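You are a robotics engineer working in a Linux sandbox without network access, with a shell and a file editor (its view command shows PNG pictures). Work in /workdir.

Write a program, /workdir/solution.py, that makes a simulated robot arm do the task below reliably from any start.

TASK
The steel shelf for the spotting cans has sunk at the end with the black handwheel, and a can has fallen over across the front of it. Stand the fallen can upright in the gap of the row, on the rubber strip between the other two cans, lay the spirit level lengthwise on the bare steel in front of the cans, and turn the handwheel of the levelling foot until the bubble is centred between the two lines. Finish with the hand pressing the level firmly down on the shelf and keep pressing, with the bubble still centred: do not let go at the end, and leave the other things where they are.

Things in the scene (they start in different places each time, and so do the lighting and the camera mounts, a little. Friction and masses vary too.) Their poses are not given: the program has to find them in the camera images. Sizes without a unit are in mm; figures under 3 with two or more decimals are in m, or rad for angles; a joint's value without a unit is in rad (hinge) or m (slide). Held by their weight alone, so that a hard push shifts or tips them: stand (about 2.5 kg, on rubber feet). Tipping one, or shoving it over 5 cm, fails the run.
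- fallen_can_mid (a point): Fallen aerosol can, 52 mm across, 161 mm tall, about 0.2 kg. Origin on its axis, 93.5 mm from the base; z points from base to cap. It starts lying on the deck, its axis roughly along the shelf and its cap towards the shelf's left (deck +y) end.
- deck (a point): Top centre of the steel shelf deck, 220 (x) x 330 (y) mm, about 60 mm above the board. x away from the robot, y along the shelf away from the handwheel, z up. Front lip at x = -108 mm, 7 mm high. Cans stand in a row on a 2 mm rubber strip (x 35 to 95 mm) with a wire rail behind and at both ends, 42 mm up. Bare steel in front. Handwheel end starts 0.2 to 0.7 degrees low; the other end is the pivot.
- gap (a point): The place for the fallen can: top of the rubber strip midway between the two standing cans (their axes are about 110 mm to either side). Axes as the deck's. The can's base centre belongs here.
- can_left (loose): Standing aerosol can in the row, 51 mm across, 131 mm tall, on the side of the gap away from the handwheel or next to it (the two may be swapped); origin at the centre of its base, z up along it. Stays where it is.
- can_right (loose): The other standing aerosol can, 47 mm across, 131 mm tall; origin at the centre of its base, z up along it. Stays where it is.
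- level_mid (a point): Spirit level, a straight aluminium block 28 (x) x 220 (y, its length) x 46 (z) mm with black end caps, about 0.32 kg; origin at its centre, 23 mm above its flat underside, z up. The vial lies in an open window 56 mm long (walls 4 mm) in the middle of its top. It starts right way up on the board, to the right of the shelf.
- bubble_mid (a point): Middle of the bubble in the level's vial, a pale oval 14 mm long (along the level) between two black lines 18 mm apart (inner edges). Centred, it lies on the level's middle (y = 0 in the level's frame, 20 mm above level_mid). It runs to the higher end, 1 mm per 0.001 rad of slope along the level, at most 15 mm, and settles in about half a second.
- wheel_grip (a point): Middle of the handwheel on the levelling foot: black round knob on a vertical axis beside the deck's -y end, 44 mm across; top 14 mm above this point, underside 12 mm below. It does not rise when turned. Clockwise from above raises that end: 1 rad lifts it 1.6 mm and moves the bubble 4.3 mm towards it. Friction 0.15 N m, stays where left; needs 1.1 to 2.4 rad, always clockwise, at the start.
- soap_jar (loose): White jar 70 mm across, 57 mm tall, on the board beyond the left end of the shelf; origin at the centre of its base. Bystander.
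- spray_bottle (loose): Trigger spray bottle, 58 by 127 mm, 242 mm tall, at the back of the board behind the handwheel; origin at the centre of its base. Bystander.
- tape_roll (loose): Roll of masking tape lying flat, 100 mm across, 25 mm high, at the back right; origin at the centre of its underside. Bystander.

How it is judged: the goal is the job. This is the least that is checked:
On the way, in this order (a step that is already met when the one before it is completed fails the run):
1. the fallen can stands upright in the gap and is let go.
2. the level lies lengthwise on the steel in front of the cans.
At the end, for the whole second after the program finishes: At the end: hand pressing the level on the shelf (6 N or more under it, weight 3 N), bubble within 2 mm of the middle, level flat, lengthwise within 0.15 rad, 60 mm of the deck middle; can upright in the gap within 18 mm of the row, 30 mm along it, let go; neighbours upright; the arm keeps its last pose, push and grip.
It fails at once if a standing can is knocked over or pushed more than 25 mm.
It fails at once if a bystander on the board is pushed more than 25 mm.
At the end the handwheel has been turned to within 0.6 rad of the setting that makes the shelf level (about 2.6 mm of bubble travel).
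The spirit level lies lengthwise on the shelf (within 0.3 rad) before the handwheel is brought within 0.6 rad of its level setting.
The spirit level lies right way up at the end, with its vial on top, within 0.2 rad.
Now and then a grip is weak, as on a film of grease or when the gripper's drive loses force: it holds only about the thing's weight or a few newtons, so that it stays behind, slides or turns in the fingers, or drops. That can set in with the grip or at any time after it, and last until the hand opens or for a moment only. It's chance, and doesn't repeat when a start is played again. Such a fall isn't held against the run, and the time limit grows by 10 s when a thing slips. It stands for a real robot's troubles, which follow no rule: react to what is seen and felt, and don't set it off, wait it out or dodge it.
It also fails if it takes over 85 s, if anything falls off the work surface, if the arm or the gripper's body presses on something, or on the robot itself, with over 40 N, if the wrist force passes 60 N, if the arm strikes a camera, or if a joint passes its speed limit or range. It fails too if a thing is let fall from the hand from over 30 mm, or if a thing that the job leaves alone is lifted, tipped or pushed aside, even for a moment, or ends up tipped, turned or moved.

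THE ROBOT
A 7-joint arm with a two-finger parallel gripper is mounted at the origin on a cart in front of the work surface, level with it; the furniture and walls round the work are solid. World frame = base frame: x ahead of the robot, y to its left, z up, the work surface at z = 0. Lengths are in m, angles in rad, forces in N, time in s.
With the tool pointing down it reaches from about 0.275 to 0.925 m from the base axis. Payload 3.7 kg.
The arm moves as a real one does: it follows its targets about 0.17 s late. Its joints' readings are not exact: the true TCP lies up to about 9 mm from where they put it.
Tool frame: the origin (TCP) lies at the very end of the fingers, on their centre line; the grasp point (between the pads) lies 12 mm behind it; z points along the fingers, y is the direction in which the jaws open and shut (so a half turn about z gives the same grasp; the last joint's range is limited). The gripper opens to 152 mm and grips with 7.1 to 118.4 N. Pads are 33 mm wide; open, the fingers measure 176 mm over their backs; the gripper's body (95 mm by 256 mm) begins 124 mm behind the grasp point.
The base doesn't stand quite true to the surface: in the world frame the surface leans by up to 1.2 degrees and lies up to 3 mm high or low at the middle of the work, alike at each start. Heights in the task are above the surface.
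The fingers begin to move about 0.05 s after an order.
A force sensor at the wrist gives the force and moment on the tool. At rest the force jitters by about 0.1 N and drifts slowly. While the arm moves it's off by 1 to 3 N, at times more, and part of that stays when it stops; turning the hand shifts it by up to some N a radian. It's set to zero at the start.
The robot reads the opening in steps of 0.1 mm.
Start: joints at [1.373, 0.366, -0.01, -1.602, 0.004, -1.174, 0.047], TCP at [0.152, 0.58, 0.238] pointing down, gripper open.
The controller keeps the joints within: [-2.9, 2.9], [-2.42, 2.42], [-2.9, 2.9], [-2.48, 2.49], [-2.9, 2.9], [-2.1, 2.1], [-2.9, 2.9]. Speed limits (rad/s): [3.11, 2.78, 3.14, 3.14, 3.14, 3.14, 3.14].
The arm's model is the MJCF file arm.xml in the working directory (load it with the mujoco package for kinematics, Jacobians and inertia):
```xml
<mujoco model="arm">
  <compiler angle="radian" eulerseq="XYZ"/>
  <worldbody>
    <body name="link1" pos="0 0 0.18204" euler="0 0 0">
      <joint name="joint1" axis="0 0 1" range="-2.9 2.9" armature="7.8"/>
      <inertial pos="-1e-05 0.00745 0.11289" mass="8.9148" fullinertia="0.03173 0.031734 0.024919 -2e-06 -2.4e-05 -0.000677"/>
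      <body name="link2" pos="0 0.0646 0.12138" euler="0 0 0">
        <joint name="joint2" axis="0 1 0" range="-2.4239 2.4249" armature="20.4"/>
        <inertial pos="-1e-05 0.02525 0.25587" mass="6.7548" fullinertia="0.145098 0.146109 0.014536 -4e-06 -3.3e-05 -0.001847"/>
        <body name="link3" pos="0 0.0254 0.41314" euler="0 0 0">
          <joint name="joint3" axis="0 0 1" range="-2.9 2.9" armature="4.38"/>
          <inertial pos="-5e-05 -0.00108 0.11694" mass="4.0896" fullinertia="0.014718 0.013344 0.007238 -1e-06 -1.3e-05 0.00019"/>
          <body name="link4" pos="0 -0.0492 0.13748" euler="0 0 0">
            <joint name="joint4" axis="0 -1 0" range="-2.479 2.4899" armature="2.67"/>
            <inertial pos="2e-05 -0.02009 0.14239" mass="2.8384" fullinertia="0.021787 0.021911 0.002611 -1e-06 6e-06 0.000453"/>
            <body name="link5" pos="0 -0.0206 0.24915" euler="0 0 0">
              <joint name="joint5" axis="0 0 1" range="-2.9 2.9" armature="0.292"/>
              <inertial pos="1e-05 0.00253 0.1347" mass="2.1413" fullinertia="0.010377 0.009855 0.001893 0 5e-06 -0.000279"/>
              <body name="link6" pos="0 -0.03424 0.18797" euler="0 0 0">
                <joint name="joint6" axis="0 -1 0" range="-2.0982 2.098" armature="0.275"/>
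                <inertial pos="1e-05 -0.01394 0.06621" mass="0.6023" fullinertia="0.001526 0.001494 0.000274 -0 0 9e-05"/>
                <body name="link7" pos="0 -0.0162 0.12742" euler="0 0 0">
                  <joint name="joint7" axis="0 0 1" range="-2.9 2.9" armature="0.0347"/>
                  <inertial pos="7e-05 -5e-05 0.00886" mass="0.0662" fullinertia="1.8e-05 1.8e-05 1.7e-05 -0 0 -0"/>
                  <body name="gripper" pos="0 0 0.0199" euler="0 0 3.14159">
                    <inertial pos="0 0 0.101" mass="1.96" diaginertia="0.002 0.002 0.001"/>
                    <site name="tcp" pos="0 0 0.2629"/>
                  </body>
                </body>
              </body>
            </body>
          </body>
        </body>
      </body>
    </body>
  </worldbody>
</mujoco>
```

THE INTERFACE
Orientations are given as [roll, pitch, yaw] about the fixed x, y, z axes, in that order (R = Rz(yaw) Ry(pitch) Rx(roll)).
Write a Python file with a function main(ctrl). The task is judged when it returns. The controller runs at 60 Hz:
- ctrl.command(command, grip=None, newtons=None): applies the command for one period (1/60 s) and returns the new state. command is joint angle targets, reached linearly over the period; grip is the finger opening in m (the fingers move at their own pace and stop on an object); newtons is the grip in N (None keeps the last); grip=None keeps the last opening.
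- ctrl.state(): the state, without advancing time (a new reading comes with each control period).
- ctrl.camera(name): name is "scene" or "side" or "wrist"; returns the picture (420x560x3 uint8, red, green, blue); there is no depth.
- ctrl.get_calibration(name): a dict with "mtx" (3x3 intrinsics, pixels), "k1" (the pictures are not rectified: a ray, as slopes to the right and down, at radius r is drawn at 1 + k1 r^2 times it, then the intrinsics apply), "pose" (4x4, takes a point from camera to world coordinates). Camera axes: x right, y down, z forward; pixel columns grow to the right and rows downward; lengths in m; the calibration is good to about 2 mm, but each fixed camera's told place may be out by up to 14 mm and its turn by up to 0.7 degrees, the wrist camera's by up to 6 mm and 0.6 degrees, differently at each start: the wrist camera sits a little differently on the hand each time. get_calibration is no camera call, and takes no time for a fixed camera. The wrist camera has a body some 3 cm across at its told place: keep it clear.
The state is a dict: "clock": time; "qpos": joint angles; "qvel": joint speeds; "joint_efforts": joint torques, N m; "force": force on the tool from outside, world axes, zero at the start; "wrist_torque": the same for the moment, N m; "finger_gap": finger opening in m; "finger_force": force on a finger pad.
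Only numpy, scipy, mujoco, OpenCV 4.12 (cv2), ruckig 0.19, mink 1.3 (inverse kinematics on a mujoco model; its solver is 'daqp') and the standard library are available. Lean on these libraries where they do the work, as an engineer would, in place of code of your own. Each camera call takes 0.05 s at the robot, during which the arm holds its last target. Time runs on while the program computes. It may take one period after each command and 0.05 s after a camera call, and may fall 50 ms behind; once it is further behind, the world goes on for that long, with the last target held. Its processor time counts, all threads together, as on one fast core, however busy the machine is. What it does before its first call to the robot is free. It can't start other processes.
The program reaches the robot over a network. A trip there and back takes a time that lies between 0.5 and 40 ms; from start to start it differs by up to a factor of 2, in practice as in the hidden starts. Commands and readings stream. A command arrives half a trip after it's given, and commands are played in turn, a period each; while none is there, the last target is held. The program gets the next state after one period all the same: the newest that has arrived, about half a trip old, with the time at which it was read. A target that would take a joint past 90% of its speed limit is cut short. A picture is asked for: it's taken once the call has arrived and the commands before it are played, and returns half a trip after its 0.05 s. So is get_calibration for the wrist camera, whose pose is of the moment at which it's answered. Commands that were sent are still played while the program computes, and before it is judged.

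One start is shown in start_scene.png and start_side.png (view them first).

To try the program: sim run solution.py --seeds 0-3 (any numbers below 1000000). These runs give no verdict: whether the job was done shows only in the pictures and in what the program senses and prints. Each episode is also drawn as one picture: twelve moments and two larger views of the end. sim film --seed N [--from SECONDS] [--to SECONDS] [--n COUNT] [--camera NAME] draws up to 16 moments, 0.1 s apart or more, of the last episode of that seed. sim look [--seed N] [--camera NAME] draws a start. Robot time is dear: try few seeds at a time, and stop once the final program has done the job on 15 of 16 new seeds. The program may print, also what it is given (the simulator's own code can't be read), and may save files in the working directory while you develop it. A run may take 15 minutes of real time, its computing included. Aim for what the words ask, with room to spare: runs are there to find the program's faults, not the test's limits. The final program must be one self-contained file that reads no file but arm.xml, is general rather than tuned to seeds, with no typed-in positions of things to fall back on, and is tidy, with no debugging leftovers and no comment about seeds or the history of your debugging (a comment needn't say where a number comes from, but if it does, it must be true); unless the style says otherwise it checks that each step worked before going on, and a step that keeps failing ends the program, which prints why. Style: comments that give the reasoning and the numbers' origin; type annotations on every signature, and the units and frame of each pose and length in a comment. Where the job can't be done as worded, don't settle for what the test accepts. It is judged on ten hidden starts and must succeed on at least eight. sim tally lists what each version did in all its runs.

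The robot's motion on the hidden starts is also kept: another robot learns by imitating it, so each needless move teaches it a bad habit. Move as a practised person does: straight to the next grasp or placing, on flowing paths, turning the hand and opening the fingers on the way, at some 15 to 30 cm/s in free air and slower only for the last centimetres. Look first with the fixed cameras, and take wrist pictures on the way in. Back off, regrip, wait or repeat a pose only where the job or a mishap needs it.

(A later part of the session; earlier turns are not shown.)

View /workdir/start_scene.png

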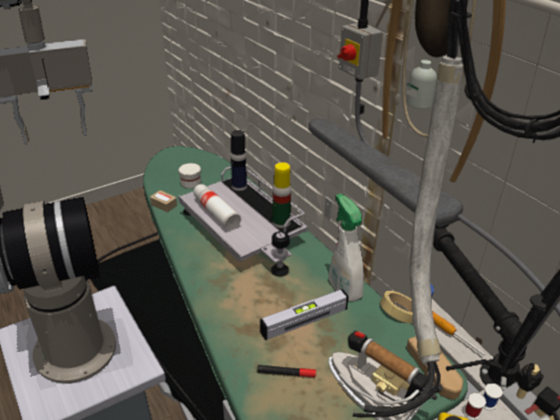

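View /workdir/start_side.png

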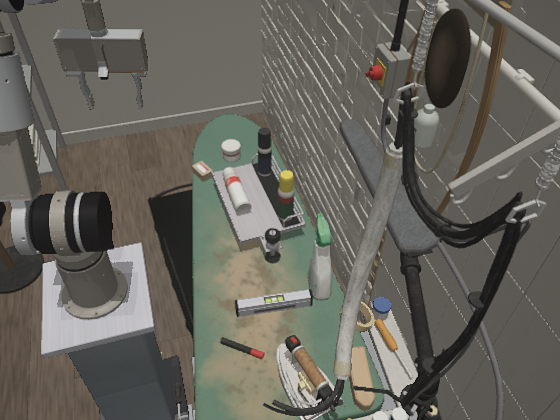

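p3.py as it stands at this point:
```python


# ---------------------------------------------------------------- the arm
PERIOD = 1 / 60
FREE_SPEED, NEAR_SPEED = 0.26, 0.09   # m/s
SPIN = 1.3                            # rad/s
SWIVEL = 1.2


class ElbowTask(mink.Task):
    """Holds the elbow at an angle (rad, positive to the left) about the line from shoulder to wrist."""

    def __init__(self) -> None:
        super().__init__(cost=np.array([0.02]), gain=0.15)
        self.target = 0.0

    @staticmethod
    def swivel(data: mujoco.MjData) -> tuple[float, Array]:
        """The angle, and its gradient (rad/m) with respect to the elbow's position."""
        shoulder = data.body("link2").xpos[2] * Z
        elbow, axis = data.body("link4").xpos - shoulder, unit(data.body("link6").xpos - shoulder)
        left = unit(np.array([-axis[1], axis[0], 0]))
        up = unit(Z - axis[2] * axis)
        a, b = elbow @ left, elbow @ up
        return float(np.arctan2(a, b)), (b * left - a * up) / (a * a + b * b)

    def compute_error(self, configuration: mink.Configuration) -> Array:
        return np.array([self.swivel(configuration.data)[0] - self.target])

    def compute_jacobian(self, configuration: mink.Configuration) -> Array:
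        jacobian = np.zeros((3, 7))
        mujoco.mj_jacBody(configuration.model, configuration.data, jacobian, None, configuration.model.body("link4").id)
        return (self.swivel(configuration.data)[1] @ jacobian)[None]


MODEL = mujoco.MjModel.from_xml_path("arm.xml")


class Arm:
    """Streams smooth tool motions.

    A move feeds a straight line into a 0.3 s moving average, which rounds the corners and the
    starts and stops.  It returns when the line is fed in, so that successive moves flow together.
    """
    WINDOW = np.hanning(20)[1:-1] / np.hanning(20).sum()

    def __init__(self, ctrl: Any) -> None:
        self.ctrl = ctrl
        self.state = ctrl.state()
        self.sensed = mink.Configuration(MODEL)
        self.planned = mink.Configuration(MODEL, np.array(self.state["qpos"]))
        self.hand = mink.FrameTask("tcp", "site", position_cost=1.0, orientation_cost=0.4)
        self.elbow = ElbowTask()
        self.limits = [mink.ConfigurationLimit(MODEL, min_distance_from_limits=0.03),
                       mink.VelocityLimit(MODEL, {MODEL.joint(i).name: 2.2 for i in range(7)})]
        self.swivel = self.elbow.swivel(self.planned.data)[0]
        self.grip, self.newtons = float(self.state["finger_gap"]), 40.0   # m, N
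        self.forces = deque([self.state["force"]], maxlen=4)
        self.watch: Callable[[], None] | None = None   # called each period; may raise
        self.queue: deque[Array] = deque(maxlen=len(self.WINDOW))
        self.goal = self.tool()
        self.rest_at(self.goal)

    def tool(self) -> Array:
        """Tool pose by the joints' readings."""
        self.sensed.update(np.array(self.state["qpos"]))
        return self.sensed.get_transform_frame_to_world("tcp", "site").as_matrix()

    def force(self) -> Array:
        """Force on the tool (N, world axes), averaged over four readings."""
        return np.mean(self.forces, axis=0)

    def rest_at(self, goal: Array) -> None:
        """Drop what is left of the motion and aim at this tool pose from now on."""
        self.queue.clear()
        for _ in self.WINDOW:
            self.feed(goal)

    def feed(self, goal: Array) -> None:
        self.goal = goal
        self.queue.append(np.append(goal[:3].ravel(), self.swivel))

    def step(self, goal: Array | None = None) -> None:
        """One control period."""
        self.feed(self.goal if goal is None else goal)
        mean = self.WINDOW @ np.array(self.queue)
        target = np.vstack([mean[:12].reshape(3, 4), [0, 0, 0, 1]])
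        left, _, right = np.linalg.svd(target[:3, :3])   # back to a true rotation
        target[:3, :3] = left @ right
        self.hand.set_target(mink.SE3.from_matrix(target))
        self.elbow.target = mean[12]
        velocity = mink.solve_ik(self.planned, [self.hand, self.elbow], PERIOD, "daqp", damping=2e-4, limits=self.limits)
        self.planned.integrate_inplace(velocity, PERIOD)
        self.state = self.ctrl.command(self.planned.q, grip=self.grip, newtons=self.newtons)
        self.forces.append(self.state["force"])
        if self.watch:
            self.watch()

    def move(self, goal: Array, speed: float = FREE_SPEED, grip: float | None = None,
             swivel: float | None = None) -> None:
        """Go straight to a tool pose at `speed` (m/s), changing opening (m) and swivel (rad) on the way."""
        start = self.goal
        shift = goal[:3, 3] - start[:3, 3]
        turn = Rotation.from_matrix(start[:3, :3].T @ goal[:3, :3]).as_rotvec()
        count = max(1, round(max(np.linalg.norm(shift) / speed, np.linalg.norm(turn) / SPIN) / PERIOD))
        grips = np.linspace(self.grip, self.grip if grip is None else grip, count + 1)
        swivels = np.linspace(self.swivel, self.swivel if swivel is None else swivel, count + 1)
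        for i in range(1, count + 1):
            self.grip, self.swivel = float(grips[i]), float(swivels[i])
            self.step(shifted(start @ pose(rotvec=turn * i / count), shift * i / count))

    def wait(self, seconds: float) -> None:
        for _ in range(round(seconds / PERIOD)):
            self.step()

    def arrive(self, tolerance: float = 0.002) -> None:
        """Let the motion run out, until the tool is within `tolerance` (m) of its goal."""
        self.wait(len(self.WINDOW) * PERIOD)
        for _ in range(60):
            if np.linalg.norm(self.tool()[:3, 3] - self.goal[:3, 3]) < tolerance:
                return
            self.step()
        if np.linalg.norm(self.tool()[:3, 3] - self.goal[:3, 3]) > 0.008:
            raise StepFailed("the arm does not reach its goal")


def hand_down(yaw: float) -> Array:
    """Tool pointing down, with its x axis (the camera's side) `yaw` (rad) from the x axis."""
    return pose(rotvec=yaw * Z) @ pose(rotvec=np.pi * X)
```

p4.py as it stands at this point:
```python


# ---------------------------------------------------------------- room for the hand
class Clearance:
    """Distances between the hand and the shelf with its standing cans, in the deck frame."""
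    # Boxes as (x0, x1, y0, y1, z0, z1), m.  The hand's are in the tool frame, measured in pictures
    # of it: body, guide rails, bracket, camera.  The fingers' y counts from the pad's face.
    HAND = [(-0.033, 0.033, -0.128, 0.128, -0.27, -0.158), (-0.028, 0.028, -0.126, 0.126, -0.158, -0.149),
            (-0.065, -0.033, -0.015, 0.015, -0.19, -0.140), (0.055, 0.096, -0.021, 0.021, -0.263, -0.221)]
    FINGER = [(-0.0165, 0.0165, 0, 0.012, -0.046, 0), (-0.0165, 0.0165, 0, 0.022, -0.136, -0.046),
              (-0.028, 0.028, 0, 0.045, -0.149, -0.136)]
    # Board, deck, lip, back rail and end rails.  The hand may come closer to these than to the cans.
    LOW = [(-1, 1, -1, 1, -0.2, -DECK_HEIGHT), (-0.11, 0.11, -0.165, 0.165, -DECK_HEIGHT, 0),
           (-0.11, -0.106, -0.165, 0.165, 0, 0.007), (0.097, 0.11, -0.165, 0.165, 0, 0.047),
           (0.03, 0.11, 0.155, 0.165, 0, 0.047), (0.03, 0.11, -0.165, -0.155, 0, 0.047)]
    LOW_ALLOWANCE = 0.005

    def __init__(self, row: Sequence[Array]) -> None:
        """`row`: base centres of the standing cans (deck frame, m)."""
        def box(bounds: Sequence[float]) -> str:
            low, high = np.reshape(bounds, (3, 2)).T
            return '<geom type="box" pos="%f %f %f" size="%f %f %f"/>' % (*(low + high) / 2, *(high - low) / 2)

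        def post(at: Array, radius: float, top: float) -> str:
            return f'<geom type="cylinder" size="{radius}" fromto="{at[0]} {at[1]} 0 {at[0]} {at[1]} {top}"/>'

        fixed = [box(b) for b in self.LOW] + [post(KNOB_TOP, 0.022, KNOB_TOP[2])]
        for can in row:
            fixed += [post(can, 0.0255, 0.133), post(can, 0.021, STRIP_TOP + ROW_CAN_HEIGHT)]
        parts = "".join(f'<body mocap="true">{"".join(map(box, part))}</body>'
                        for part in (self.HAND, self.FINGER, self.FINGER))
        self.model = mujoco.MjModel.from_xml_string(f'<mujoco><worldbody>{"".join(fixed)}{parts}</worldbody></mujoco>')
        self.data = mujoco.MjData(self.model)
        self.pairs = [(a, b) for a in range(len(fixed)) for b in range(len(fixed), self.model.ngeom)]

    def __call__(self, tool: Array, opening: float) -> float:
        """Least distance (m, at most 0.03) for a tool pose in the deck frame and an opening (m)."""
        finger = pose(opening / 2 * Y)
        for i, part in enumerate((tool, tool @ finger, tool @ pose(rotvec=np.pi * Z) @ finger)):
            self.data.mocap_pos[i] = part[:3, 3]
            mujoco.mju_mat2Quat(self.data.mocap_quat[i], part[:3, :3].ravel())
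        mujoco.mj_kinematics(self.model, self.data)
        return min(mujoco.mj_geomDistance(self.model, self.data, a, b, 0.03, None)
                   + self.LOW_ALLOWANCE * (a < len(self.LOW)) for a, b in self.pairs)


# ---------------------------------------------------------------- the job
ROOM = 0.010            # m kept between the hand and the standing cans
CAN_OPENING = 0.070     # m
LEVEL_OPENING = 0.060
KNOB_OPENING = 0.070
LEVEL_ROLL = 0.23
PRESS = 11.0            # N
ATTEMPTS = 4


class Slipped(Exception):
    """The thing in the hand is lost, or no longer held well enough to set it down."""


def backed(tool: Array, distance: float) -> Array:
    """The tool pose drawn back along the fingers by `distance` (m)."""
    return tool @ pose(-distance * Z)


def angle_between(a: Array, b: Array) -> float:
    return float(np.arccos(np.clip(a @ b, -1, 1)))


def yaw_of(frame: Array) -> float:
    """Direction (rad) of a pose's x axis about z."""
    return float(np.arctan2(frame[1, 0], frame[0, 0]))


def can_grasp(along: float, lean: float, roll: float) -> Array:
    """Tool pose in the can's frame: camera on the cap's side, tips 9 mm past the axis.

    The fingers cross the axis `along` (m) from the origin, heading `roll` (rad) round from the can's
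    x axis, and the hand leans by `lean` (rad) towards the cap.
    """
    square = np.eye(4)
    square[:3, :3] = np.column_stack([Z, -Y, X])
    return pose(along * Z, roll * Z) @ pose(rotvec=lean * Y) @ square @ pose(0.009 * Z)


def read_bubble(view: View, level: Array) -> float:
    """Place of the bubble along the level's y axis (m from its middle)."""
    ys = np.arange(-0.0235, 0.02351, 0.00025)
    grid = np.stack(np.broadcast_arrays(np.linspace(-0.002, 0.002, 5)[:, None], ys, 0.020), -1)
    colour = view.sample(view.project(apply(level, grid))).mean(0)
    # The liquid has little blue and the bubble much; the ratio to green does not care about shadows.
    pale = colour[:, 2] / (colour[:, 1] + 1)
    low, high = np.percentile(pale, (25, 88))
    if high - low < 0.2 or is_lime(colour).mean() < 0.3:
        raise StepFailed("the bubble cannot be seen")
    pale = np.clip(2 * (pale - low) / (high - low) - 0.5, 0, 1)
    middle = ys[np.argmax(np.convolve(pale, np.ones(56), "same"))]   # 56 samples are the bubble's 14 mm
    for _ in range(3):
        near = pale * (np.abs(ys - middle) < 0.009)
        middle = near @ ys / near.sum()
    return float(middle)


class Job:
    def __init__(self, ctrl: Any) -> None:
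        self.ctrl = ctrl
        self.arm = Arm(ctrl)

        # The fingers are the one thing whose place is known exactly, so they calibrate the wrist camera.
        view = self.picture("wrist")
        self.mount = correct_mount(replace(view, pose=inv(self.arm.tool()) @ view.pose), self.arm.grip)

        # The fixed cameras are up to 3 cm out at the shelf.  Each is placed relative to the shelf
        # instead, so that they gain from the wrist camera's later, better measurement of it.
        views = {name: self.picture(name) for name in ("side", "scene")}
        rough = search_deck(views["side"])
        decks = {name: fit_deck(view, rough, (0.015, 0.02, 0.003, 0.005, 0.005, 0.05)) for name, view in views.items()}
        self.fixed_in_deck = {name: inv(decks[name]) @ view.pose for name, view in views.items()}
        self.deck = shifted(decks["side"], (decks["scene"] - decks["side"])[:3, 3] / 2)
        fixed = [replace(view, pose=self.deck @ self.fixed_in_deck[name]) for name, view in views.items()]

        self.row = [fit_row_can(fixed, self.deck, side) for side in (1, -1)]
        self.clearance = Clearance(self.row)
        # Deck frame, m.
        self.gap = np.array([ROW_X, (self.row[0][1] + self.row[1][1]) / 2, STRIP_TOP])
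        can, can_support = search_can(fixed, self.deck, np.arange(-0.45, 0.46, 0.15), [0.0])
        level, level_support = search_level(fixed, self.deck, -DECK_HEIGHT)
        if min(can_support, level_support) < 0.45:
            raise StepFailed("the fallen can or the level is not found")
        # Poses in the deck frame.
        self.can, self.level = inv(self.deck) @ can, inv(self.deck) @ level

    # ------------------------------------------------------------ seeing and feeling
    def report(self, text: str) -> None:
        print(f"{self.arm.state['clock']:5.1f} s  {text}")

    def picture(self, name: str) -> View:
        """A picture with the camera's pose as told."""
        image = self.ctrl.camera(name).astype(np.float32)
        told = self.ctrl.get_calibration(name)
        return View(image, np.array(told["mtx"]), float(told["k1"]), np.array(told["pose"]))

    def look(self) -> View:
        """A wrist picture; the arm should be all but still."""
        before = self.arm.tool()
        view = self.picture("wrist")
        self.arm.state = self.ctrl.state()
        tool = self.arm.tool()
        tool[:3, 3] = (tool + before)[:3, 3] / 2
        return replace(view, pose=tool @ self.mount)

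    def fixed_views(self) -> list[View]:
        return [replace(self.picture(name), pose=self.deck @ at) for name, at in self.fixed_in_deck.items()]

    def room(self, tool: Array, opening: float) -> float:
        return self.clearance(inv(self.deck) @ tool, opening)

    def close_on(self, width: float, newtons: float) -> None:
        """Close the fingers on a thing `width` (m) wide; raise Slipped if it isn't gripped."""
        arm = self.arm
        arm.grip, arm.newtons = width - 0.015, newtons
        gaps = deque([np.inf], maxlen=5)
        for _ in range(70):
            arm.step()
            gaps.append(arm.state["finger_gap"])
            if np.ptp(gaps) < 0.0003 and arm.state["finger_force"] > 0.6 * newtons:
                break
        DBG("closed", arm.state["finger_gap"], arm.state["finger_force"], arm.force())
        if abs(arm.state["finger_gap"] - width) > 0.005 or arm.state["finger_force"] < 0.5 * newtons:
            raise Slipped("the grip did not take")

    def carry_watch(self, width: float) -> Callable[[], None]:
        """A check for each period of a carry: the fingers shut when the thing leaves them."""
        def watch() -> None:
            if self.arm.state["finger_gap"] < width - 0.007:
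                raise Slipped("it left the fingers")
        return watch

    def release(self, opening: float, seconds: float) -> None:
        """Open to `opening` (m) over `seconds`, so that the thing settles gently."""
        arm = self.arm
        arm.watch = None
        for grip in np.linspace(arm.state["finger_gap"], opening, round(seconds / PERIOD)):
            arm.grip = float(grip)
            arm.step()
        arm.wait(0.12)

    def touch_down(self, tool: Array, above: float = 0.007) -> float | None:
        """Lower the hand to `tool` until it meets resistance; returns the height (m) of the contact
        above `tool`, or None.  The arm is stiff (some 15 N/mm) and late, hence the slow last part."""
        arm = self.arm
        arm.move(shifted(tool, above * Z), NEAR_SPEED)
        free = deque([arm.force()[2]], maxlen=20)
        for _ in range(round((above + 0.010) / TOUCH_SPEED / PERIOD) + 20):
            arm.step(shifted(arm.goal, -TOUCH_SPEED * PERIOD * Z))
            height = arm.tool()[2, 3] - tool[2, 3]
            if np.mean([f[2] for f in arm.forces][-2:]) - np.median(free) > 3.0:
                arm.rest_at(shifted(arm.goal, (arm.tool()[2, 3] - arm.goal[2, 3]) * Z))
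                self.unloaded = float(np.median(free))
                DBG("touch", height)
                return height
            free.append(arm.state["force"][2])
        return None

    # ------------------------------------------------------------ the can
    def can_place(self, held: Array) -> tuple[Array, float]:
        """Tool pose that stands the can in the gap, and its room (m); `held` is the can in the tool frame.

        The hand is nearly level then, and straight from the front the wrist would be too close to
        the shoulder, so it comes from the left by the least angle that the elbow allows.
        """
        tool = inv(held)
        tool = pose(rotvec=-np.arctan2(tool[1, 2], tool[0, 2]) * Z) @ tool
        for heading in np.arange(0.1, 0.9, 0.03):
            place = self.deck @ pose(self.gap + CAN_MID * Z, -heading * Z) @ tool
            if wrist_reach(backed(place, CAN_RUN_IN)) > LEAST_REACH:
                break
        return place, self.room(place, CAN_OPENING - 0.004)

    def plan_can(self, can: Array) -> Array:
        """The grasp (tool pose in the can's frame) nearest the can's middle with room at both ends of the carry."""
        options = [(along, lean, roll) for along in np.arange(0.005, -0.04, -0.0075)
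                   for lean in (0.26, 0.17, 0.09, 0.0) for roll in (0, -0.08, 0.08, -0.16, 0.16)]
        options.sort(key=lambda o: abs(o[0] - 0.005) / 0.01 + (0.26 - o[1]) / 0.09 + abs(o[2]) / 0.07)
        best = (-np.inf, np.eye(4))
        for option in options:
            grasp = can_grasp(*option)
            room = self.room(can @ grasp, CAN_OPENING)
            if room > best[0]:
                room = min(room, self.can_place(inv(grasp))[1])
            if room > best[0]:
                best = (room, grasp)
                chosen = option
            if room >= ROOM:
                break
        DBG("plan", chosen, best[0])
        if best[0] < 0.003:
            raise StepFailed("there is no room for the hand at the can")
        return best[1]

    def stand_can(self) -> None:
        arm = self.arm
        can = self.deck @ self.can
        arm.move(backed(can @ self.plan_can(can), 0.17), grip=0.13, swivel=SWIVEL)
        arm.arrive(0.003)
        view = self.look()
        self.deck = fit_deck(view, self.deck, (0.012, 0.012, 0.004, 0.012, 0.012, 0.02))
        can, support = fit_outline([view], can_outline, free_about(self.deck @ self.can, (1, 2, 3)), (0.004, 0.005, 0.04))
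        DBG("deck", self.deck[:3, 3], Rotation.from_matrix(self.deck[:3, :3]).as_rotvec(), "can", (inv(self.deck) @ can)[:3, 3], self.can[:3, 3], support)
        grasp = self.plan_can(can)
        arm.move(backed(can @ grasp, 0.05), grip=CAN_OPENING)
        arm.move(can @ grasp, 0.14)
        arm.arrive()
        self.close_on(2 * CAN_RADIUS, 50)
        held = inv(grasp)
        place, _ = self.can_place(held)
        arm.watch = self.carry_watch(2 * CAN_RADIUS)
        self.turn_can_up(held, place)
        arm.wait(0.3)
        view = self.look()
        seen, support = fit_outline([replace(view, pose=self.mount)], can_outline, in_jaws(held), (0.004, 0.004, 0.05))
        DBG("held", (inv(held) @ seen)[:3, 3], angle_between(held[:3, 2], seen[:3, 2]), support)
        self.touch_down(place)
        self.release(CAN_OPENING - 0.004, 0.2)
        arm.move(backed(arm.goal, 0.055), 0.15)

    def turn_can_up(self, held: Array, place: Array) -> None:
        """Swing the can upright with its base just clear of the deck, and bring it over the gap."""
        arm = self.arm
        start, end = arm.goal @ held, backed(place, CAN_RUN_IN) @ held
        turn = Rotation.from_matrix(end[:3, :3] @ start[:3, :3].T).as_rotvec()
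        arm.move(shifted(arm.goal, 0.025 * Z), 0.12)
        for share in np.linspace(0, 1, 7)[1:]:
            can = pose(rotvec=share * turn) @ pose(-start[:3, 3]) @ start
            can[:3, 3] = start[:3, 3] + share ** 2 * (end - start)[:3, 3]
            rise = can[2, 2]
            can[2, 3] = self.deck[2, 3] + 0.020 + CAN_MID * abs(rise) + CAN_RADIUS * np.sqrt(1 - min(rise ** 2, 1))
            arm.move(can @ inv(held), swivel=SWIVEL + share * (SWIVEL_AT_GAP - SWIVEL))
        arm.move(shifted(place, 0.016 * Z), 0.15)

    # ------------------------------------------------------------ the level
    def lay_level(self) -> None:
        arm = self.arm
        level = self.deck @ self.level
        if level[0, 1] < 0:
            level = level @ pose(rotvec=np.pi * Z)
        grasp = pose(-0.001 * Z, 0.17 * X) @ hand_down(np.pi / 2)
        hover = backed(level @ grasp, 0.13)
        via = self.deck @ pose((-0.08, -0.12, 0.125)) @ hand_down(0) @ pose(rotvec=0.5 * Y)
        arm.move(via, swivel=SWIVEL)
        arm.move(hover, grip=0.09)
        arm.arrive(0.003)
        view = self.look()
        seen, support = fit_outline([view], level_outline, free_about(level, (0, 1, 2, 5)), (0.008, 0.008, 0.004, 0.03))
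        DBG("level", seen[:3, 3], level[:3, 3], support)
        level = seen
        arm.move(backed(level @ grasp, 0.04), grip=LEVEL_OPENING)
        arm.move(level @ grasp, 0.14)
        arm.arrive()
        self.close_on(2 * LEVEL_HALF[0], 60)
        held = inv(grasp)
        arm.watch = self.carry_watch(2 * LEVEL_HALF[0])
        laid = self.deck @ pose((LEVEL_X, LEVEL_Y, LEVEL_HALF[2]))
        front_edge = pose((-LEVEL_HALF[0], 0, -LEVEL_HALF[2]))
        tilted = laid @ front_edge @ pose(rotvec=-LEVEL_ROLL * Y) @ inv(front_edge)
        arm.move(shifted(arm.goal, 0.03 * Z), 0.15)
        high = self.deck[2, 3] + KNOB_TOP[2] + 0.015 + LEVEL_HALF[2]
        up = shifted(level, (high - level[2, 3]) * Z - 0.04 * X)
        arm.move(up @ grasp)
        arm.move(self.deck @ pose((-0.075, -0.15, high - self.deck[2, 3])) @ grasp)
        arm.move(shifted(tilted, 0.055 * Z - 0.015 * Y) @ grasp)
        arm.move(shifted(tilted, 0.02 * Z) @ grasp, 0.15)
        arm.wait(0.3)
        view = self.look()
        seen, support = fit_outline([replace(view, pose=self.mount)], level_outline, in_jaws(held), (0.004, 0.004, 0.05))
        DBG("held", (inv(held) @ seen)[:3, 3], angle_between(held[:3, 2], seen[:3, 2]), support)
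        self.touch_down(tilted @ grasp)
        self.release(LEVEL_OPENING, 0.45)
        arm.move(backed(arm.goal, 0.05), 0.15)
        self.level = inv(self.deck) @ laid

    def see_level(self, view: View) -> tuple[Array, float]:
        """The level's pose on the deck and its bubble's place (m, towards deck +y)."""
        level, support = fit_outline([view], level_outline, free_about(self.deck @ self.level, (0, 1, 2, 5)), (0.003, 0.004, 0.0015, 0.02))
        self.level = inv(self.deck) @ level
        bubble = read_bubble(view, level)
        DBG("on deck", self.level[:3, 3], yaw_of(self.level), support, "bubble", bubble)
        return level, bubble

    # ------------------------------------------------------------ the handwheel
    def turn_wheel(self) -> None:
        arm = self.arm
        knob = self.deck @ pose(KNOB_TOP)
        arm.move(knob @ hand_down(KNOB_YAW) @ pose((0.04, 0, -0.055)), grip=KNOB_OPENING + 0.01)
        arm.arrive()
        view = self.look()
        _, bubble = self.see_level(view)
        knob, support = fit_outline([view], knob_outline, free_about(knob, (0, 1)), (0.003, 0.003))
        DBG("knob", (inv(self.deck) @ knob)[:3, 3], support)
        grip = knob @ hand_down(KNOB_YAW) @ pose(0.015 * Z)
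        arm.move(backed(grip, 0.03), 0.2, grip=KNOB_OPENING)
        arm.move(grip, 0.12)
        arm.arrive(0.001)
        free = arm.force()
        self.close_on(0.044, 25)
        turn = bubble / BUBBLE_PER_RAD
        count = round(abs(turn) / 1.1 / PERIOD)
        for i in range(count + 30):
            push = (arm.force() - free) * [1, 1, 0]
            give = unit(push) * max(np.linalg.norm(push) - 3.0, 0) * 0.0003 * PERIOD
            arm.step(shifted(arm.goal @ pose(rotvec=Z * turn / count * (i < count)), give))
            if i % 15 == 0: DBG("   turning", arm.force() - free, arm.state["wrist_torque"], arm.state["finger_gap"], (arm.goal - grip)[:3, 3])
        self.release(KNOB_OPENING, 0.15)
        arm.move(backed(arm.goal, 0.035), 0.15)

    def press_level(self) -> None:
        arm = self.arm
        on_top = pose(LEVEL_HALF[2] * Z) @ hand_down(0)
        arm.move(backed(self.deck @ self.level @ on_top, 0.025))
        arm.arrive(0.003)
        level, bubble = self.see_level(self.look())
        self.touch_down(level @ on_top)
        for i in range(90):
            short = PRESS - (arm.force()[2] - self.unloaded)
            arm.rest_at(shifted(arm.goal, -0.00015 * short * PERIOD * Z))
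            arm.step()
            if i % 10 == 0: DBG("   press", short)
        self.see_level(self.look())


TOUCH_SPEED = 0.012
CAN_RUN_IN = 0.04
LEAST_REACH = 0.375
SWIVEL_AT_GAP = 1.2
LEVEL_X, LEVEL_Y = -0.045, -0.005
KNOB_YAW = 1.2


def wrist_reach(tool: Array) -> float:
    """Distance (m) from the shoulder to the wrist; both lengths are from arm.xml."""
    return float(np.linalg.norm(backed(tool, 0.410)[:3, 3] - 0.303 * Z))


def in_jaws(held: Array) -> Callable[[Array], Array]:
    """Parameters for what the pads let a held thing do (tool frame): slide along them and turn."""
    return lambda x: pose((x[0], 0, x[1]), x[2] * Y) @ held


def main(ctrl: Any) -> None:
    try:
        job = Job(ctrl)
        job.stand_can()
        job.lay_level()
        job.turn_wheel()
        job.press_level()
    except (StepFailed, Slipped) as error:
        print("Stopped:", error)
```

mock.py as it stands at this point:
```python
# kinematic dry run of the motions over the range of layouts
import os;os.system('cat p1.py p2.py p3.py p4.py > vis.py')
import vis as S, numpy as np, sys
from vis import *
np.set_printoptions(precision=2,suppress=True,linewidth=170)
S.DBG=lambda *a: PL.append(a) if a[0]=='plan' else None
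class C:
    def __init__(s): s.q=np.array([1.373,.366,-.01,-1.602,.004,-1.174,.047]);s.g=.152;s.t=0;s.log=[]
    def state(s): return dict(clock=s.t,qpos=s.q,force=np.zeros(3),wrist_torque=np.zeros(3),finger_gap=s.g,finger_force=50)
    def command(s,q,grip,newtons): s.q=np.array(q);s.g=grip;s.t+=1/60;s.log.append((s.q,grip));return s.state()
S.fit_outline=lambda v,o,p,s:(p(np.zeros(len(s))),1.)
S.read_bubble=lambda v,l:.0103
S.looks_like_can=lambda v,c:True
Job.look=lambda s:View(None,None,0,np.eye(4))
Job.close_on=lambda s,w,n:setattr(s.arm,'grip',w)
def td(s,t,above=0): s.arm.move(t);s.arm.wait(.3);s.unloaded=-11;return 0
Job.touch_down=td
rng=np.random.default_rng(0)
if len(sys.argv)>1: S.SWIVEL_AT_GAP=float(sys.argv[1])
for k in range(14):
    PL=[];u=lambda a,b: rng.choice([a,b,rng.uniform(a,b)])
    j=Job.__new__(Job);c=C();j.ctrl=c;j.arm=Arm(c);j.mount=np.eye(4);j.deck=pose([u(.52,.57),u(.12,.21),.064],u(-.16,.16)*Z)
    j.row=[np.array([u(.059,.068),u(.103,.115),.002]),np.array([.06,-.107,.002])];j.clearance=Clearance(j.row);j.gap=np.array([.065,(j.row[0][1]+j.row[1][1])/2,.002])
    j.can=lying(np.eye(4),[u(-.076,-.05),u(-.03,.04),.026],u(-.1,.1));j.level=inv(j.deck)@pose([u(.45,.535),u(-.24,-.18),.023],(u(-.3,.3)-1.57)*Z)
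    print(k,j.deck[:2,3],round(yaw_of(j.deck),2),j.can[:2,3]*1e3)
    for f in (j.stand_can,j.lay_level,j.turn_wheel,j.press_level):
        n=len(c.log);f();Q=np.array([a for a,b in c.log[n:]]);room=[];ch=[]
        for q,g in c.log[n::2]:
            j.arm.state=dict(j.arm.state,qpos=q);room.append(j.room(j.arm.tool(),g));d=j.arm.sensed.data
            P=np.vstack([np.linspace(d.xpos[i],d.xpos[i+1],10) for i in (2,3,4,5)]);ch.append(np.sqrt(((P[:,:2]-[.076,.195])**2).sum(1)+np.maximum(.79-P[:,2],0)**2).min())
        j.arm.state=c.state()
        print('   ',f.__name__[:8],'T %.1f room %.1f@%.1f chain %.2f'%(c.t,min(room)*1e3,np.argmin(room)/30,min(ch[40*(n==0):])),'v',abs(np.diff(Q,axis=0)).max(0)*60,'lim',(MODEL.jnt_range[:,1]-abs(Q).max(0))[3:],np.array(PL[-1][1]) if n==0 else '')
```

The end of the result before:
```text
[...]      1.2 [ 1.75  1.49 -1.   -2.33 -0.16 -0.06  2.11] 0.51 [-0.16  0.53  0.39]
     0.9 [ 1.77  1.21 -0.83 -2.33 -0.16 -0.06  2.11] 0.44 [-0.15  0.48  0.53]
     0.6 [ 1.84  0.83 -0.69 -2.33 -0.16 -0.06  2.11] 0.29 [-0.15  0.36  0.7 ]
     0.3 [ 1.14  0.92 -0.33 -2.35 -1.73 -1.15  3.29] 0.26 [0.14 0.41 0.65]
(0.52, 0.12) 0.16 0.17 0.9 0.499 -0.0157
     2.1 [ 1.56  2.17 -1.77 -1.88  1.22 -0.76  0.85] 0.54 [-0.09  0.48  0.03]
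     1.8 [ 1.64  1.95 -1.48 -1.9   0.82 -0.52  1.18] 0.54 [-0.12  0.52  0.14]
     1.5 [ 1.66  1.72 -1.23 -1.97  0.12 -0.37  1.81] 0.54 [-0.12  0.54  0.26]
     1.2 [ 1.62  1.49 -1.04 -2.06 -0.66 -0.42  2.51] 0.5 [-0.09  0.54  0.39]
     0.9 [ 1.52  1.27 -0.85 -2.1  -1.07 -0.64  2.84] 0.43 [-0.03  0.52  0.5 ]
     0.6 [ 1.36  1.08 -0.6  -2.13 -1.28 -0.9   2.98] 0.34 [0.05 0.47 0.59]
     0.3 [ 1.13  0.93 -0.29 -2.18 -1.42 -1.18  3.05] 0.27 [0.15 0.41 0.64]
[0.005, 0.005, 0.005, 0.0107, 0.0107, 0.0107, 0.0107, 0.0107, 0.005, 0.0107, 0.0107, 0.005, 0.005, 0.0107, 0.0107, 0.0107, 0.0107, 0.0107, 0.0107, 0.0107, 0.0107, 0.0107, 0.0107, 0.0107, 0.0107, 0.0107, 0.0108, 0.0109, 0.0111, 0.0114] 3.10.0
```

```bash
cd /workdir; python - <<'E'
s=open('p3.py').read()
a=s.index('MODEL = ');b=s.index('    def wait(')
s=s[:a]+'''MODEL = mujoco.MjModel.from_xml_path("arm.xml")
LIMITS = [mink.ConfigurationLimit(MODEL, min_distance_from_limits=0.03)]


def tool_pose(configuration: mink.Configuration) -> Array:
    return configuration.get_transform_frame_to_world("tcp", "site").as_matrix()


def solve_joints(tool: Array, swivel: float, seed: Array) -> Array | None:
    """Joint angles (rad) near `seed` for a tool pose and an elbow swivel (rad); None if out of reach."""
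    configuration = mink.Configuration(MODEL, seed)
    hand = mink.FrameTask("tcp", "site", position_cost=1.0, orientation_cost=0.4, lm_damping=0.3)
    hand.set_target(mink.SE3.from_matrix(tool))
    tasks = [hand, ElbowTask(swivel)]
    for _ in range(40):
        step = mink.solve_ik(configuration, tasks, 1.0, "daqp", damping=1e-6, limits=LIMITS)
        configuration.integrate_inplace(step / max(1.0, np.abs(step).max() / 0.4), 1.0)
        if np.abs(step).max() < 1e-3:
            break
    return configuration.q if np.abs(hand.compute_error(configuration)).max() < 0.002 else None


class Arm:
    """Streams smooth motions.

    In a move the fingertips follow a straight line while the joints go evenly from one posture to
    the next; unlike turning the hand evenly, that takes the wrist calmly through its straight
    position.  The line is fed into a 0.3 s moving average, which rounds corners, starts and stops,
    and the move returns as soon as it is fed in, so that successive moves flow together.
    """
    WINDOW = np.hanning(20)[1:-1] / np.hanning(20).sum()

    def __init__(self, ctrl: Any) -> None:
        self.ctrl = ctrl
        self.state = ctrl.state()
        self.scratch = mink.Configuration(MODEL)
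        self.sent = mink.Configuration(MODEL, np.array(self.state["qpos"]))
        self.hand_task = mink.FrameTask("tcp", "site", position_cost=3.0, orientation_cost=0.3)
        self.posture_task = mink.PostureTask(MODEL, cost=0.05)
        self.limits = LIMITS + [mink.VelocityLimit(MODEL, {MODEL.joint(i).name: 2.3 for i in range(7)})]
        # What is being fed in: the fingertips' place (world, m) and the posture (rad).
        self.position, self.posture = self.tool()[:3, 3], self.sent.q
        self.stance = DOWN
        self.queue = deque([np.append(self.position, self.posture)] * len(self.WINDOW), maxlen=len(self.WINDOW))
        self.grip, self.newtons = float(self.state["finger_gap"]), 40.0   # m, N
        self.forces = deque([self.state["force"]], maxlen=4)
        self.watch: Callable[[], None] | None = None   # called each period; may raise

    def forward(self, joints: Array) -> Array:
        self.scratch.update(np.asarray(joints))
        return tool_pose(self.scratch)

    def tool(self) -> Array:
        """Tool pose by the joints' readings."""
        return self.forward(self.state["qpos"])

    def goal(self) -> Array:
        """Tool pose at which the motion fed in so far ends."""
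        goal = self.forward(self.posture)
        goal[:3, 3] = self.position
        return goal

    def force(self) -> Array:
        """Force on the tool (N, world axes), averaged over four readings."""
        return np.mean(self.forces, axis=0)

    def aim_at(self, position: Array) -> None:
        """Drop what is left of the motion and aim the fingertips here (world, m) at once."""
        self.position = position
        self.queue.extend([np.append(position, self.posture)] * len(self.WINDOW))

    def step(self) -> None:
        """One control period."""
        self.queue.append(np.append(self.position, self.posture))
        position, posture = np.split(self.WINDOW @ np.array(self.queue), [3])
        target = self.forward(posture)
        target[:3, 3] = position
        self.hand_task.set_target(mink.SE3.from_matrix(target))
        self.posture_task.set_target(posture)
        velocity = mink.solve_ik(self.sent, [self.hand_task, self.posture_task], PERIOD, "daqp", limits=self.limits)
        self.sent.integrate_inplace(velocity, PERIOD)
        self.state = self.ctrl.command(self.sent.q, grip=self.grip, newtons=self.newtons)
        self.forces.append(self.state["force"])
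        if self.watch:
            self.watch()

    def joints_for(self, tool: Array, stance: Stance | None = None) -> Array:
        """Posture for a tool pose: in a new `stance`, or else the nearest to the present one."""
        seed = self.posture if stance is None else np.array(stance.joints)
        self.stance = stance or self.stance
        joints = solve_joints(tool, self.stance.swivel, seed)
        if joints is None:
            raise StepFailed("a pose is out of the arm's reach")
        return joints

    def move(self, tool: Array, speed: float = FREE_SPEED, grip: float | None = None,
             stance: Stance | None = None) -> None:
        """Go straight to a tool pose at `speed` (m/s), changing the opening to `grip` (m) on the way."""
        self.glide(tool[:3, 3], self.joints_for(tool, stance), speed, grip)

    def glide(self, position: Array, posture: Array, speed: float = FREE_SPEED, grip: float | None = None) -> None:
        seconds = max(np.linalg.norm(position - self.position) / speed, np.abs(posture - self.posture).max() / JOINT_SPEED)
        start = np.concatenate([self.position, self.posture, [self.grip]])
        end = np.concatenate([position, posture, [self.grip if grip is None else grip]])
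        for row in np.linspace(start, end, 1 + max(1, round(seconds / PERIOD)))[1:]:
            self.position, self.posture, self.grip = row[:3], row[3:10], float(row[10])
            self.step()

'''+s[b:]
s=s.replace('self.goal[:3, 3]','self.position')
s=s.replace('''SPIN = 1.3                            # rad/s
SWIVEL = 1.2
''','''JOINT_SPEED = 1.4                     # rad/s


@dataclass(frozen=True)
class Stance:
    """A way of holding the arm: the elbow's swivel, and joints from which the solver starts (rad)."""
    swivel: float
    joints: tuple[float, ...]


# A chain hangs from the ceiling to 0.79 m above the surface, 0.2 m to the left of the base, which is
# where an upright elbow would pass.  So the elbow is kept out to the left, at about 0.65 m.
DOWN = Stance(1.2, (1.0, 1.0, -1.6, -1.65, 1.0, -1.6, -1.2))
# With the hand level the wrist is low, and the elbow can stand higher, which keeps the wrist bent.
FORWARD = Stance(0.5, (1.3, 1.1, -0.5, -2.1, 1.4, 1.0, 0.2))
''')
s=s.replace('''self) -> None:
        super().__init__(cost=np.array([0.02]), gain=0.15)
        self.target = 0.0''','''self, target: float) -> None:
        super().__init__(cost=np.array([0.05]))
        self.target = target''')
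open('p3.py','w').write(s)

s=open('p4.py').read()
a=s.index('class Clearance');b=s.index('# ---------------------------------------------------------------- the job')
s=s[:a]+'''class Clearance:
    """Distance between the hand and the shelf with its standing cans, in the deck frame."""
    # Boxes as (x0, x1, y0, y1, z0, z1) in the tool frame (m), measured in pictures of the hand:
    # body, guide rails, bracket, camera; then a finger from tip to carriage, y from the pad's face.
    BODY = np.array([(-0.033, 0.033, -0.128, 0.128, -0.27, -0.158), (-0.028, 0.028, -0.126, 0.126, -0.158, -0.149),
                     (-0.065, -0.033, -0.015, 0.015, -0.19, -0.140), (0.055, 0.096, -0.021, 0.021, -0.263, -0.221)])
    FINGER = np.array([(-0.0165, 0.0165, 0, 0.012, -0.046, 0), (-0.0165, 0.0165, 0, 0.017, -0.062, -0.046),
                       (-0.0165, 0.0165, 0, 0.022, -0.136, -0.062), (-0.028, 0.028, 0, 0.045, -0.149, -0.136)])
    LOW_ALLOWANCE = 0.005   # the hand may come this much closer to the steel than to a standing can

    def __init__(self, row: Sequence[Array]) -> None:
        """`row`: base centres of the standing cans (deck frame, m)."""
        def post(at: Array, radius: float, heights: Array) -> Array:
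            circle = np.linspace(0, 2 * np.pi, 20, endpoint=False)
            return np.vstack([ring(radius, height, circle)[:, :3] for height in heights]) + at * [1, 1, 0]

        cans = [post(can, radius, heights) for can in row
                for radius, heights in ((0.0255, np.linspace(0.02, 0.133, 10)), (0.021, np.linspace(0.145, 0.183, 4)))]
        rail = [(0.033, -0.16, 0.047), (0.1, -0.16, 0.047), (0.1, 0.16, 0.047), (0.033, 0.16, 0.047)]
        steel = [np.linspace(a, b, 30) for a, b in zip(rail, rail[1:])]
        steel += [np.linspace((x, -DECK_HALF_Y, 0.007), (x, DECK_HALF_Y, 0.007), 40) for x in (-0.11, -0.106)]
        steel += [post(KNOB_TOP, 0.022, np.linspace(0, KNOB_TOP[2], 4))]
        self.points = np.vstack(cans + steel)
        self.allowance = self.LOW_ALLOWANCE * (np.arange(len(self.points)) >= sum(map(len, cans)))

    def __call__(self, tool: Array, opening: float) -> float:
        """Least distance (m, negative for an overlap) at a tool pose in the deck frame and an opening (m)."""
        # The hand is symmetric in y, so one finger serves for both.
        boxes = np.vstack([self.BODY, self.FINGER + opening / 2 * np.array([0, 0, 1, 1, 0, 0])]).reshape(-1, 3, 2)
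        points = apply(inv(tool), self.points)
        points[:, 1] = np.abs(points[:, 1])
        beyond = np.abs(points - boxes.mean(2)[:, None]) - np.ptp(boxes, axis=2)[:, None] / 2
        apart = np.linalg.norm(np.maximum(beyond, 0), axis=-1) + np.minimum(beyond.max(-1), 0)
        corners = apply(tool, [(x, side * y, z) for xs, ys, zs in boxes for x in xs for y in ys for z in zs for side in (-1, 1)])
        over_deck = (np.abs(corners[:, :2]) < (DECK_HALF_X, DECK_HALF_Y)).all(1)
        heights = corners[:, 2] + DECK_HEIGHT * ~over_deck
        return float(min((apart + self.allowance).min(), heights.min() + self.LOW_ALLOWANCE))


'''+s[b:]
a=s.index('    def turn_can_up');b=s.index('    # ------------------------------------------------------------ the level')
s=s[:a]+'''    def turn_can_up(self, held: Array, place: Array) -> None:
        """Swing the can upright with its base just clear of the deck, and bring it over the gap."""
        arm = self.arm
        arm.move(shifted(arm.goal(), 0.025 * Z), 0.12)
        end = shifted(backed(place, CAN_RUN_IN), 0.016 * Z)
        postures = arm.posture, arm.joints_for(end, FORWARD)
        places = arm.position, end[:3, 3]
        for share in np.linspace(0, 1, 7)[1:]:
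            posture = postures[0] + share * (postures[1] - postures[0])
            tool = arm.forward(posture)
            tool[:3, 3] = places[0] + share ** 2 * (places[1] - places[0])
            can = inv(self.deck) @ tool @ held
            lowest = can[2, 3] - CAN_MID * abs(can[2, 2]) - CAN_RADIUS * np.hypot(can[0, 2], can[1, 2])
            arm.glide(tool[:3, 3] + (0.018 + 0.008 * (1 - share) - lowest) * Z, posture)
        arm.move(shifted(place, 0.016 * Z), 0.15)

'''+s[b:]
s=s.replace('swivel=SWIVEL)','stance=DOWN)')
s=s.replace("arm.step(shifted(arm.goal, -TOUCH_SPEED * PERIOD * Z))","arm.position = arm.position - TOUCH_SPEED * PERIOD * Z\n            arm.step()")
s=s.replace("arm.rest_at(shifted(arm.goal, (arm.tool()[2, 3] - arm.goal[2, 3]) * Z))","arm.aim_at(np.append(arm.position[:2], arm.tool()[2, 3]))")
s=s.replace("arm.step(shifted(arm.goal @ pose(rotvec=Z * turn / count * (i < count)), give))","arm.position, arm.posture = arm.position + give, arm.posture + np.eye(7)[6] * turn / count * (i < count)\n            arm.step()")
s=s.replace("arm.rest_at(shifted(arm.goal, -0.00015 * short * PERIOD * Z))","arm.aim_at(arm.position - 0.00015 * short * PERIOD * Z)")
s=s.replace("arm.goal,","arm.goal(),").replace("arm.goal -","arm.goal() -").replace("CAN_OPENING - 0.004","CAN_OPENING - 0.006").replace("SWIVEL_AT_GAP = 1.2\n","")
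s=s.replace('''        via = self.deck @ pose((-0.08, -0.12, 0.125)) @ hand_down(0) @ pose(rotvec=0.5 * Y)
        arm.move(via, stance=DOWN)
        arm.move(hover, grip=0.09)''','''        arm.move(hover, grip=0.09, stance=DOWN)''')
open('p4.py','w').write(s)
s=open('mock.py').read()
s=s.replace('j.arm.sensed.data','j.arm.scratch.data').replace("S.SWIVEL_AT_GAP=float(sys.argv[1])","pass").replace("(MODEL.jnt_range[:,1]-abs(Q).max(0))[3:],","(MODEL.jnt_range[:,1]-abs(Q).max(0))[3:],'vt %.2f'%(np.linalg.norm(np.diff([j.arm.forward(q)[:3,3] for q in Q],axis=0),axis=1).max()*60),")
open('mock.py','w').write(s)
E
python mock.py
```

```text
0 [0.57 0.12] -0.16 [-61.87 -30.  ]
    stand_ca T 6.9 room 11.6@3.6 chain 0.13 v [0.69 0.58 1.65 0.8  1.05 2.25 1.57] lim [0.27 1.49 0.56 1.15] vt 0.26 [0.01 0.26 0.  ]
    lay_leve T 13.7 room -0.5@0.8 chain 0.15 v [1.17 0.95 1.69 0.75 2.3  2.3  1.98] lim [0.29 1.25 0.55 0.39] vt 0.26 
    turn_whe T 18.7 room 5.0@3.0 chain 0.30 v [0.57 0.17 0.21 0.52 0.52 0.23 1.1 ] lim [0.55 1.48 0.63 0.5 ] vt 0.26 
    press_le T 21.8 room 14.2@0.4 chain 0.33 v [0.51 0.15 0.14 0.14 0.18 0.17 0.99] lim [0.8  1.76 0.68 2.4 ] vt 0.26 
1 [0.55 0.21] 0.16 [-60.  40.]
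    stand_ca T 7.0 room 14.6@3.2 chain 0.16 v [1.35 0.83 1.61 0.43 2.3  2.3  2.04] lim [0.28 1.37 0.53 0.6 ] vt 0.26 [-0.01  0.    0.  ]
    lay_leve T 14.4 room 12.9@1.3 chain 0.01 v [1.57 2.2  2.3  2.06 2.3  2.3  2.3 ] lim [0.17 0.37 0.52 0.03] vt 0.26 
    turn_whe T 19.4 room 5.0@3.0 chain 0.30 v [0.53 0.17 0.2  0.57 0.51 0.19 1.1 ] lim [0.58 1.48 0.61 0.31] vt 0.26 
    press_le T 22.4 room 14.2@0.4 chain 0.33 v [0.52 0.15 0.13 0.14 0.17 0.17 1.08] lim [0.83 1.76 0.66 2.23] vt 0.26 
2 [0.56 0.21] -0.0 [-50.  40.]
    stand_ca T 7.0 room 11.3@3.3 chain 0.16 v [1.36 0.82 1.6  0.48 2.3  2.3  1.94] lim [0.28 1.39 0.52 0.8 ] vt 0.26 [-0.01  0.    0.  ]
    lay_leve T 14.6 room 6.1@1.2 chain 0.01 v [1.56 2.3  2.3  2.13 2.3  2.3  2.3 ] lim [0.13 0.36 0.54 0.03] vt 0.26 
    turn_whe T 19.6 room 5.0@3.0 chain 0.29 v [0.56 0.17 0.2  0.52 0.52 0.23 1.1 ] lim [0.58 1.48 0.62 0.52] vt 0.26 
    press_le T 22.6 room 14.2@0.4 chain 0.33 v [0.5  0.15 0.13 0.13 0.18 0.17 1.  ] lim [0.82 1.76 0.67 2.42] vt 0.26 
3 [0.56 0.14] -0.14 [-55.3 -30. ]
    stand_ca T 6.8 room 12.6@3.5 chain 0.14 v [0.65 0.56 1.59 0.81 1.04 2.19 1.57] lim [0.26 1.46 0.58 1.09] vt 0.26 [0.01 0.26 0.  ]
    lay_leve T 13.5 room 17.3@6.3 chain 0.01 v [2.04 1.95 2.3  1.71 2.3  2.3  1.97] lim [0.15 0.9  0.56 0.4 ] vt 0.26 
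    turn_whe T 18.5 room 5.0@3.0 chain 0.29 v [0.57 0.17 0.21 0.51 0.52 0.23 1.1 ] lim [0.54 1.48 0.63 0.53] vt 0.26 
    press_le T 21.6 room 14.2@0.4 chain 0.33 v [0.51 0.15 0.14 0.14 0.18 0.17 0.97] lim [0.78 1.76 0.68 2.42] vt 0.26 
4 [0.53 0.15] 0.16 [-63.    -0.23]
    stand_ca T 6.7 room 10.2@3.3 chain 0.16 v [0.59 0.58 1.48 0.72 1.02 2.07 1.76] lim [0.23 1.37 0.63 0.67] vt 0.26 [-0.    0.26  0.  ]
    lay_leve T 13.3 room 17.3@6.2 chain 0.01 v [2.3  1.98 2.3  1.72 2.3  2.3  2.3 ] lim [0.13 0.88 0.52 0.12] vt 0.26 
    turn_whe T 18.3 room 5.0@3.0 chain 0.29 v [0.5  0.17 0.21 0.58 0.5  0.18 1.1 ] lim [0.52 1.49 0.62 0.15] vt 0.26 
    press_le T 21.3 room 14.2@0.4 chain 0.32 v [0.55 0.15 0.14 0.2  0.19 0.17 1.1 ] lim [0.75 1.76 0.67 2.09] vt 0.26 
5 [0.57 0.12] 0.07 [-51.89 -28.97]
    stand_ca T 7.0 room 10.5@6.8 chain 0.12 v [0.57 0.52 1.4  0.78 0.89 1.98 1.68] lim [0.27 1.49 0.62 0.9 ] vt 0.26 [0.01 0.26 0.  ]
    lay_leve T 13.6 room 17.3@6.2 chain 0.11 v [1.22 1.   1.76 1.06 2.3  2.3  1.93] lim [0.29 1.18 0.51 0.19] vt 0.26 
    turn_whe T 18.6 room 5.0@3.0 chain 0.31 v [0.5  0.17 0.2  0.59 0.5  0.19 1.1 ] lim [0.58 1.48 0.61 0.22] vt 0.26 
    press_le T 21.6 room 14.2@0.4 chain 0.33 v [0.52 0.15 0.13 0.18 0.18 0.17 1.11] lim [0.82 1.76 0.66 2.16] vt 0.26 
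6 [0.52 0.21] -0.16 [-50.   -27.16]
    stand_ca T 6.5 room 15.9@3.2 chain 0.19 v [0.71 0.62 1.72 0.83 1.17 2.3  1.46] lim [0.24 1.39 0.54 1.21] vt 0.26 [0.01 0.26 0.  ]
    lay_leve T 13.8 room 5.1@0.7 chain 0.03 v [1.84 1.26 1.95 1.43 2.3  2.3  1.99] lim [0.15 1.   0.59 0.52] vt 0.27 
    turn_whe T 18.8 room 5.0@3.0 chain 0.27 v [0.62 0.18 0.22 0.43 0.5  0.3  1.1 ] lim [0.5  1.5  0.65 0.72] vt 0.26 
    press_le T 21.8 room 14.2@0.4 chain 0.31 v [0.51 0.15 0.16 0.22 0.2  0.18 0.89] lim [0.67 1.76 0.69 2.5 ] vt 0.26 
7 [0.57 0.21] -0.14 [-61.38 -30.  ]
    stand_ca T 6.8 room 11.6@3.3 chain 0.17 v [0.77 0.62 1.66 0.77 0.97 2.25 1.53] lim [0.29 1.6  0.51 1.31] vt 0.26 [0.01 0.26 0.  ]
    lay_leve T 14.2 room 13.9@1.2 chain 0.01 v [2.04 2.28 2.3  2.08 2.3  2.3  2.3 ] lim [0.12 0.39 0.56 0.03] vt 0.26 
    turn_whe T 19.2 room 5.0@3.0 chain 0.29 v [0.57 0.17 0.2  0.46 0.5  0.3  1.1 ] lim [0.6  1.49 0.63 0.71] vt 0.26 
    press_le T 22.2 room 14.2@0.4 chain 0.33 v [0.46 0.15 0.14 0.2  0.18 0.17 0.94] lim [0.79 1.76 0.67 2.46] vt 0.26 
8 [0.52 0.21] 0.16 [-50. -30.]
    stand_ca T 6.6 room 17.4@3.2 chain 0.18 v [0.6  0.53 1.51 0.78 1.   2.09 1.63] lim [0.24 1.43 0.6  0.94] vt 0.26 [0.01 0.26 0.  ]
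    lay_leve T 13.8 room 17.3@6.8 chain 0.01 v [2.3  1.91 2.3  1.8  2.3  2.3  2.16] lim [0.14 0.87 0.53 0.22] vt 0.27 
    turn_whe T 18.8 room 5.0@3.0 chain 0.28 v [0.54 0.17 0.21 0.56 0.51 0.19 1.1 ] lim [0.52 1.48 0.62 0.29] vt 0.26 
    press_le T 21.9 room 14.2@0.4 chain 0.32 v [0.54 0.15 0.14 0.14 0.18 0.17 1.05] lim [0.77 1.76 0.68 2.22] vt 0.26 
9 [0.57 0.12] 0.16 [-51.46 -30.  ]
    stand_ca T 7.1 room 11.7@6.8 chain 0.12 v [0.51 0.5  1.31 0.66 0.8  1.86 1.86] lim [0.27 1.52 0.66 0.56] vt 0.26 [0.01 0.26 0.  ]
    lay_leve T 13.8 room 17.3@6.3 chain 0.10 v [1.25 1.03 1.79 1.13 2.3  2.3  1.98] lim [0.28 1.18 0.5  0.1 ] vt 0.26 
    turn_whe T 18.8 room 5.0@3.0 chain 0.32 v [0.47 0.17 0.19 0.62 0.49 0.18 1.1 ] lim [0.6  1.48 0.6  0.11] vt 0.26 
    press_le T 21.8 room 14.2@0.4 chain 0.33 v [0.53 0.15 0.13 0.24 0.18 0.17 1.17] lim [0.82 1.76 0.65 2.06] vt 0.26 
10 [0.54 0.12] -0.16 [-76. -30.]
    stand_ca T 6.8 room 11.1@3.5 chain 0.15 v [0.92 0.73 1.87 0.75 1.29 2.3  1.63] lim [0.21 1.37 0.59 1.  ] vt 0.26 [0.01 0.26 0.  ]
    lay_leve T 13.4 room -4.3@1.0 chain 0.12 v [1.19 0.93 1.67 0.78 2.3  2.3  1.72] lim [0.26 1.18 0.56 0.34] vt 0.26 
    turn_whe T 18.4 room 5.0@3.0 chain 0.28 v [0.59 0.18 0.23 0.51 0.52 0.22 1.1 ] lim [0.48 1.48 0.64 0.47] vt 0.26 
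    press_le T 21.4 room 14.2@0.4 chain 0.32 v [0.54 0.15 0.15 0.14 0.19 0.17 0.95] lim [0.72 1.76 0.69 2.38] vt 0.26 
11 [0.52 0.12] -0.11 [-60.96 -30.  ]
    stand_ca T 6.8 room 11.6@3.5 chain 0.14 v [0.7  0.68 1.75 0.8  1.22 2.3  1.44] lim [0.19 1.28 0.58 1.06] vt 0.26 [0.01 0.26 0.  ]
    lay_leve T 13.6 room 17.3@6.4 chain 0.08 v [1.64 1.05 1.81 1.15 2.3  2.3  1.82] lim [0.17 1.06 0.56 0.27] vt 0.26 
    turn_whe T 18.6 room 5.0@3.0 chain 0.27 v [0.58 0.18 0.23 0.52 0.52 0.2  1.1 ] lim [0.45 1.49 0.64 0.39] vt 0.26 
    press_le T 21.6 room 14.2@0.4 chain 0.32 v [0.57 0.15 0.15 0.14 0.2  0.17 0.97] lim [0.71 1.76 0.7  2.31] vt 0.26 
12 [0.57 0.21] 0.16 [-50.  40.]
    stand_ca T 7.1 room 14.6@3.3 chain 0.15 v [1.39 0.82 1.57 0.46 2.28 2.3  2.02] lim [0.27 1.45 0.52 0.62] vt 0.26 [-0.01  0.    0.  ]
    lay_leve T 15.2 room 17.3@7.7 chain 0.01 v [1.97 2.05 2.3  1.55 2.3  2.3  2.3 ] lim [0.14 0.18 0.52 0.18] vt 0.27 
    turn_whe T 20.2 room 5.0@3.0 chain 0.31 v [0.52 0.17 0.19 0.58 0.51 0.19 1.1 ] lim [0.62 1.47 0.6  0.32] vt 0.26 
    press_le T 23.2 room 14.2@0.4 chain 0.33 v [0.5  0.15 0.12 0.15 0.17 0.17 1.1 ] lim [0.88 1.76 0.65 2.25] vt 0.26 
13 [0.52 0.12] 0.16 [-76. -30.]
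    stand_ca T 7.5 room 11.2@7.3 chain 0.10 v [1.18 0.87 1.76 0.43 2.3  2.3  2.11] lim [0.22 1.22 0.55 0.28] vt 0.26 [-0.01  0.    0.  ]
    lay_leve T 14.8 room 7.7@1.0 chain 0.05 v [1.7  1.26 1.8  1.56 2.3  2.3  1.96] lim [0.24 1.01 0.52 0.03] vt 0.26 
    turn_whe T 19.8 room 5.0@3.0 chain 0.29 v [0.47 0.17 0.22 0.6  0.48 0.18 1.1 ] lim [0.49 1.5  0.62 0.05] vt 0.26 
    press_le T 22.8 room 14.2@0.4 chain 0.32 v [0.57 0.15 0.15 0.24 0.2  0.17 1.13] lim [0.71 1.76 0.67 2.01] vt 0.26
```

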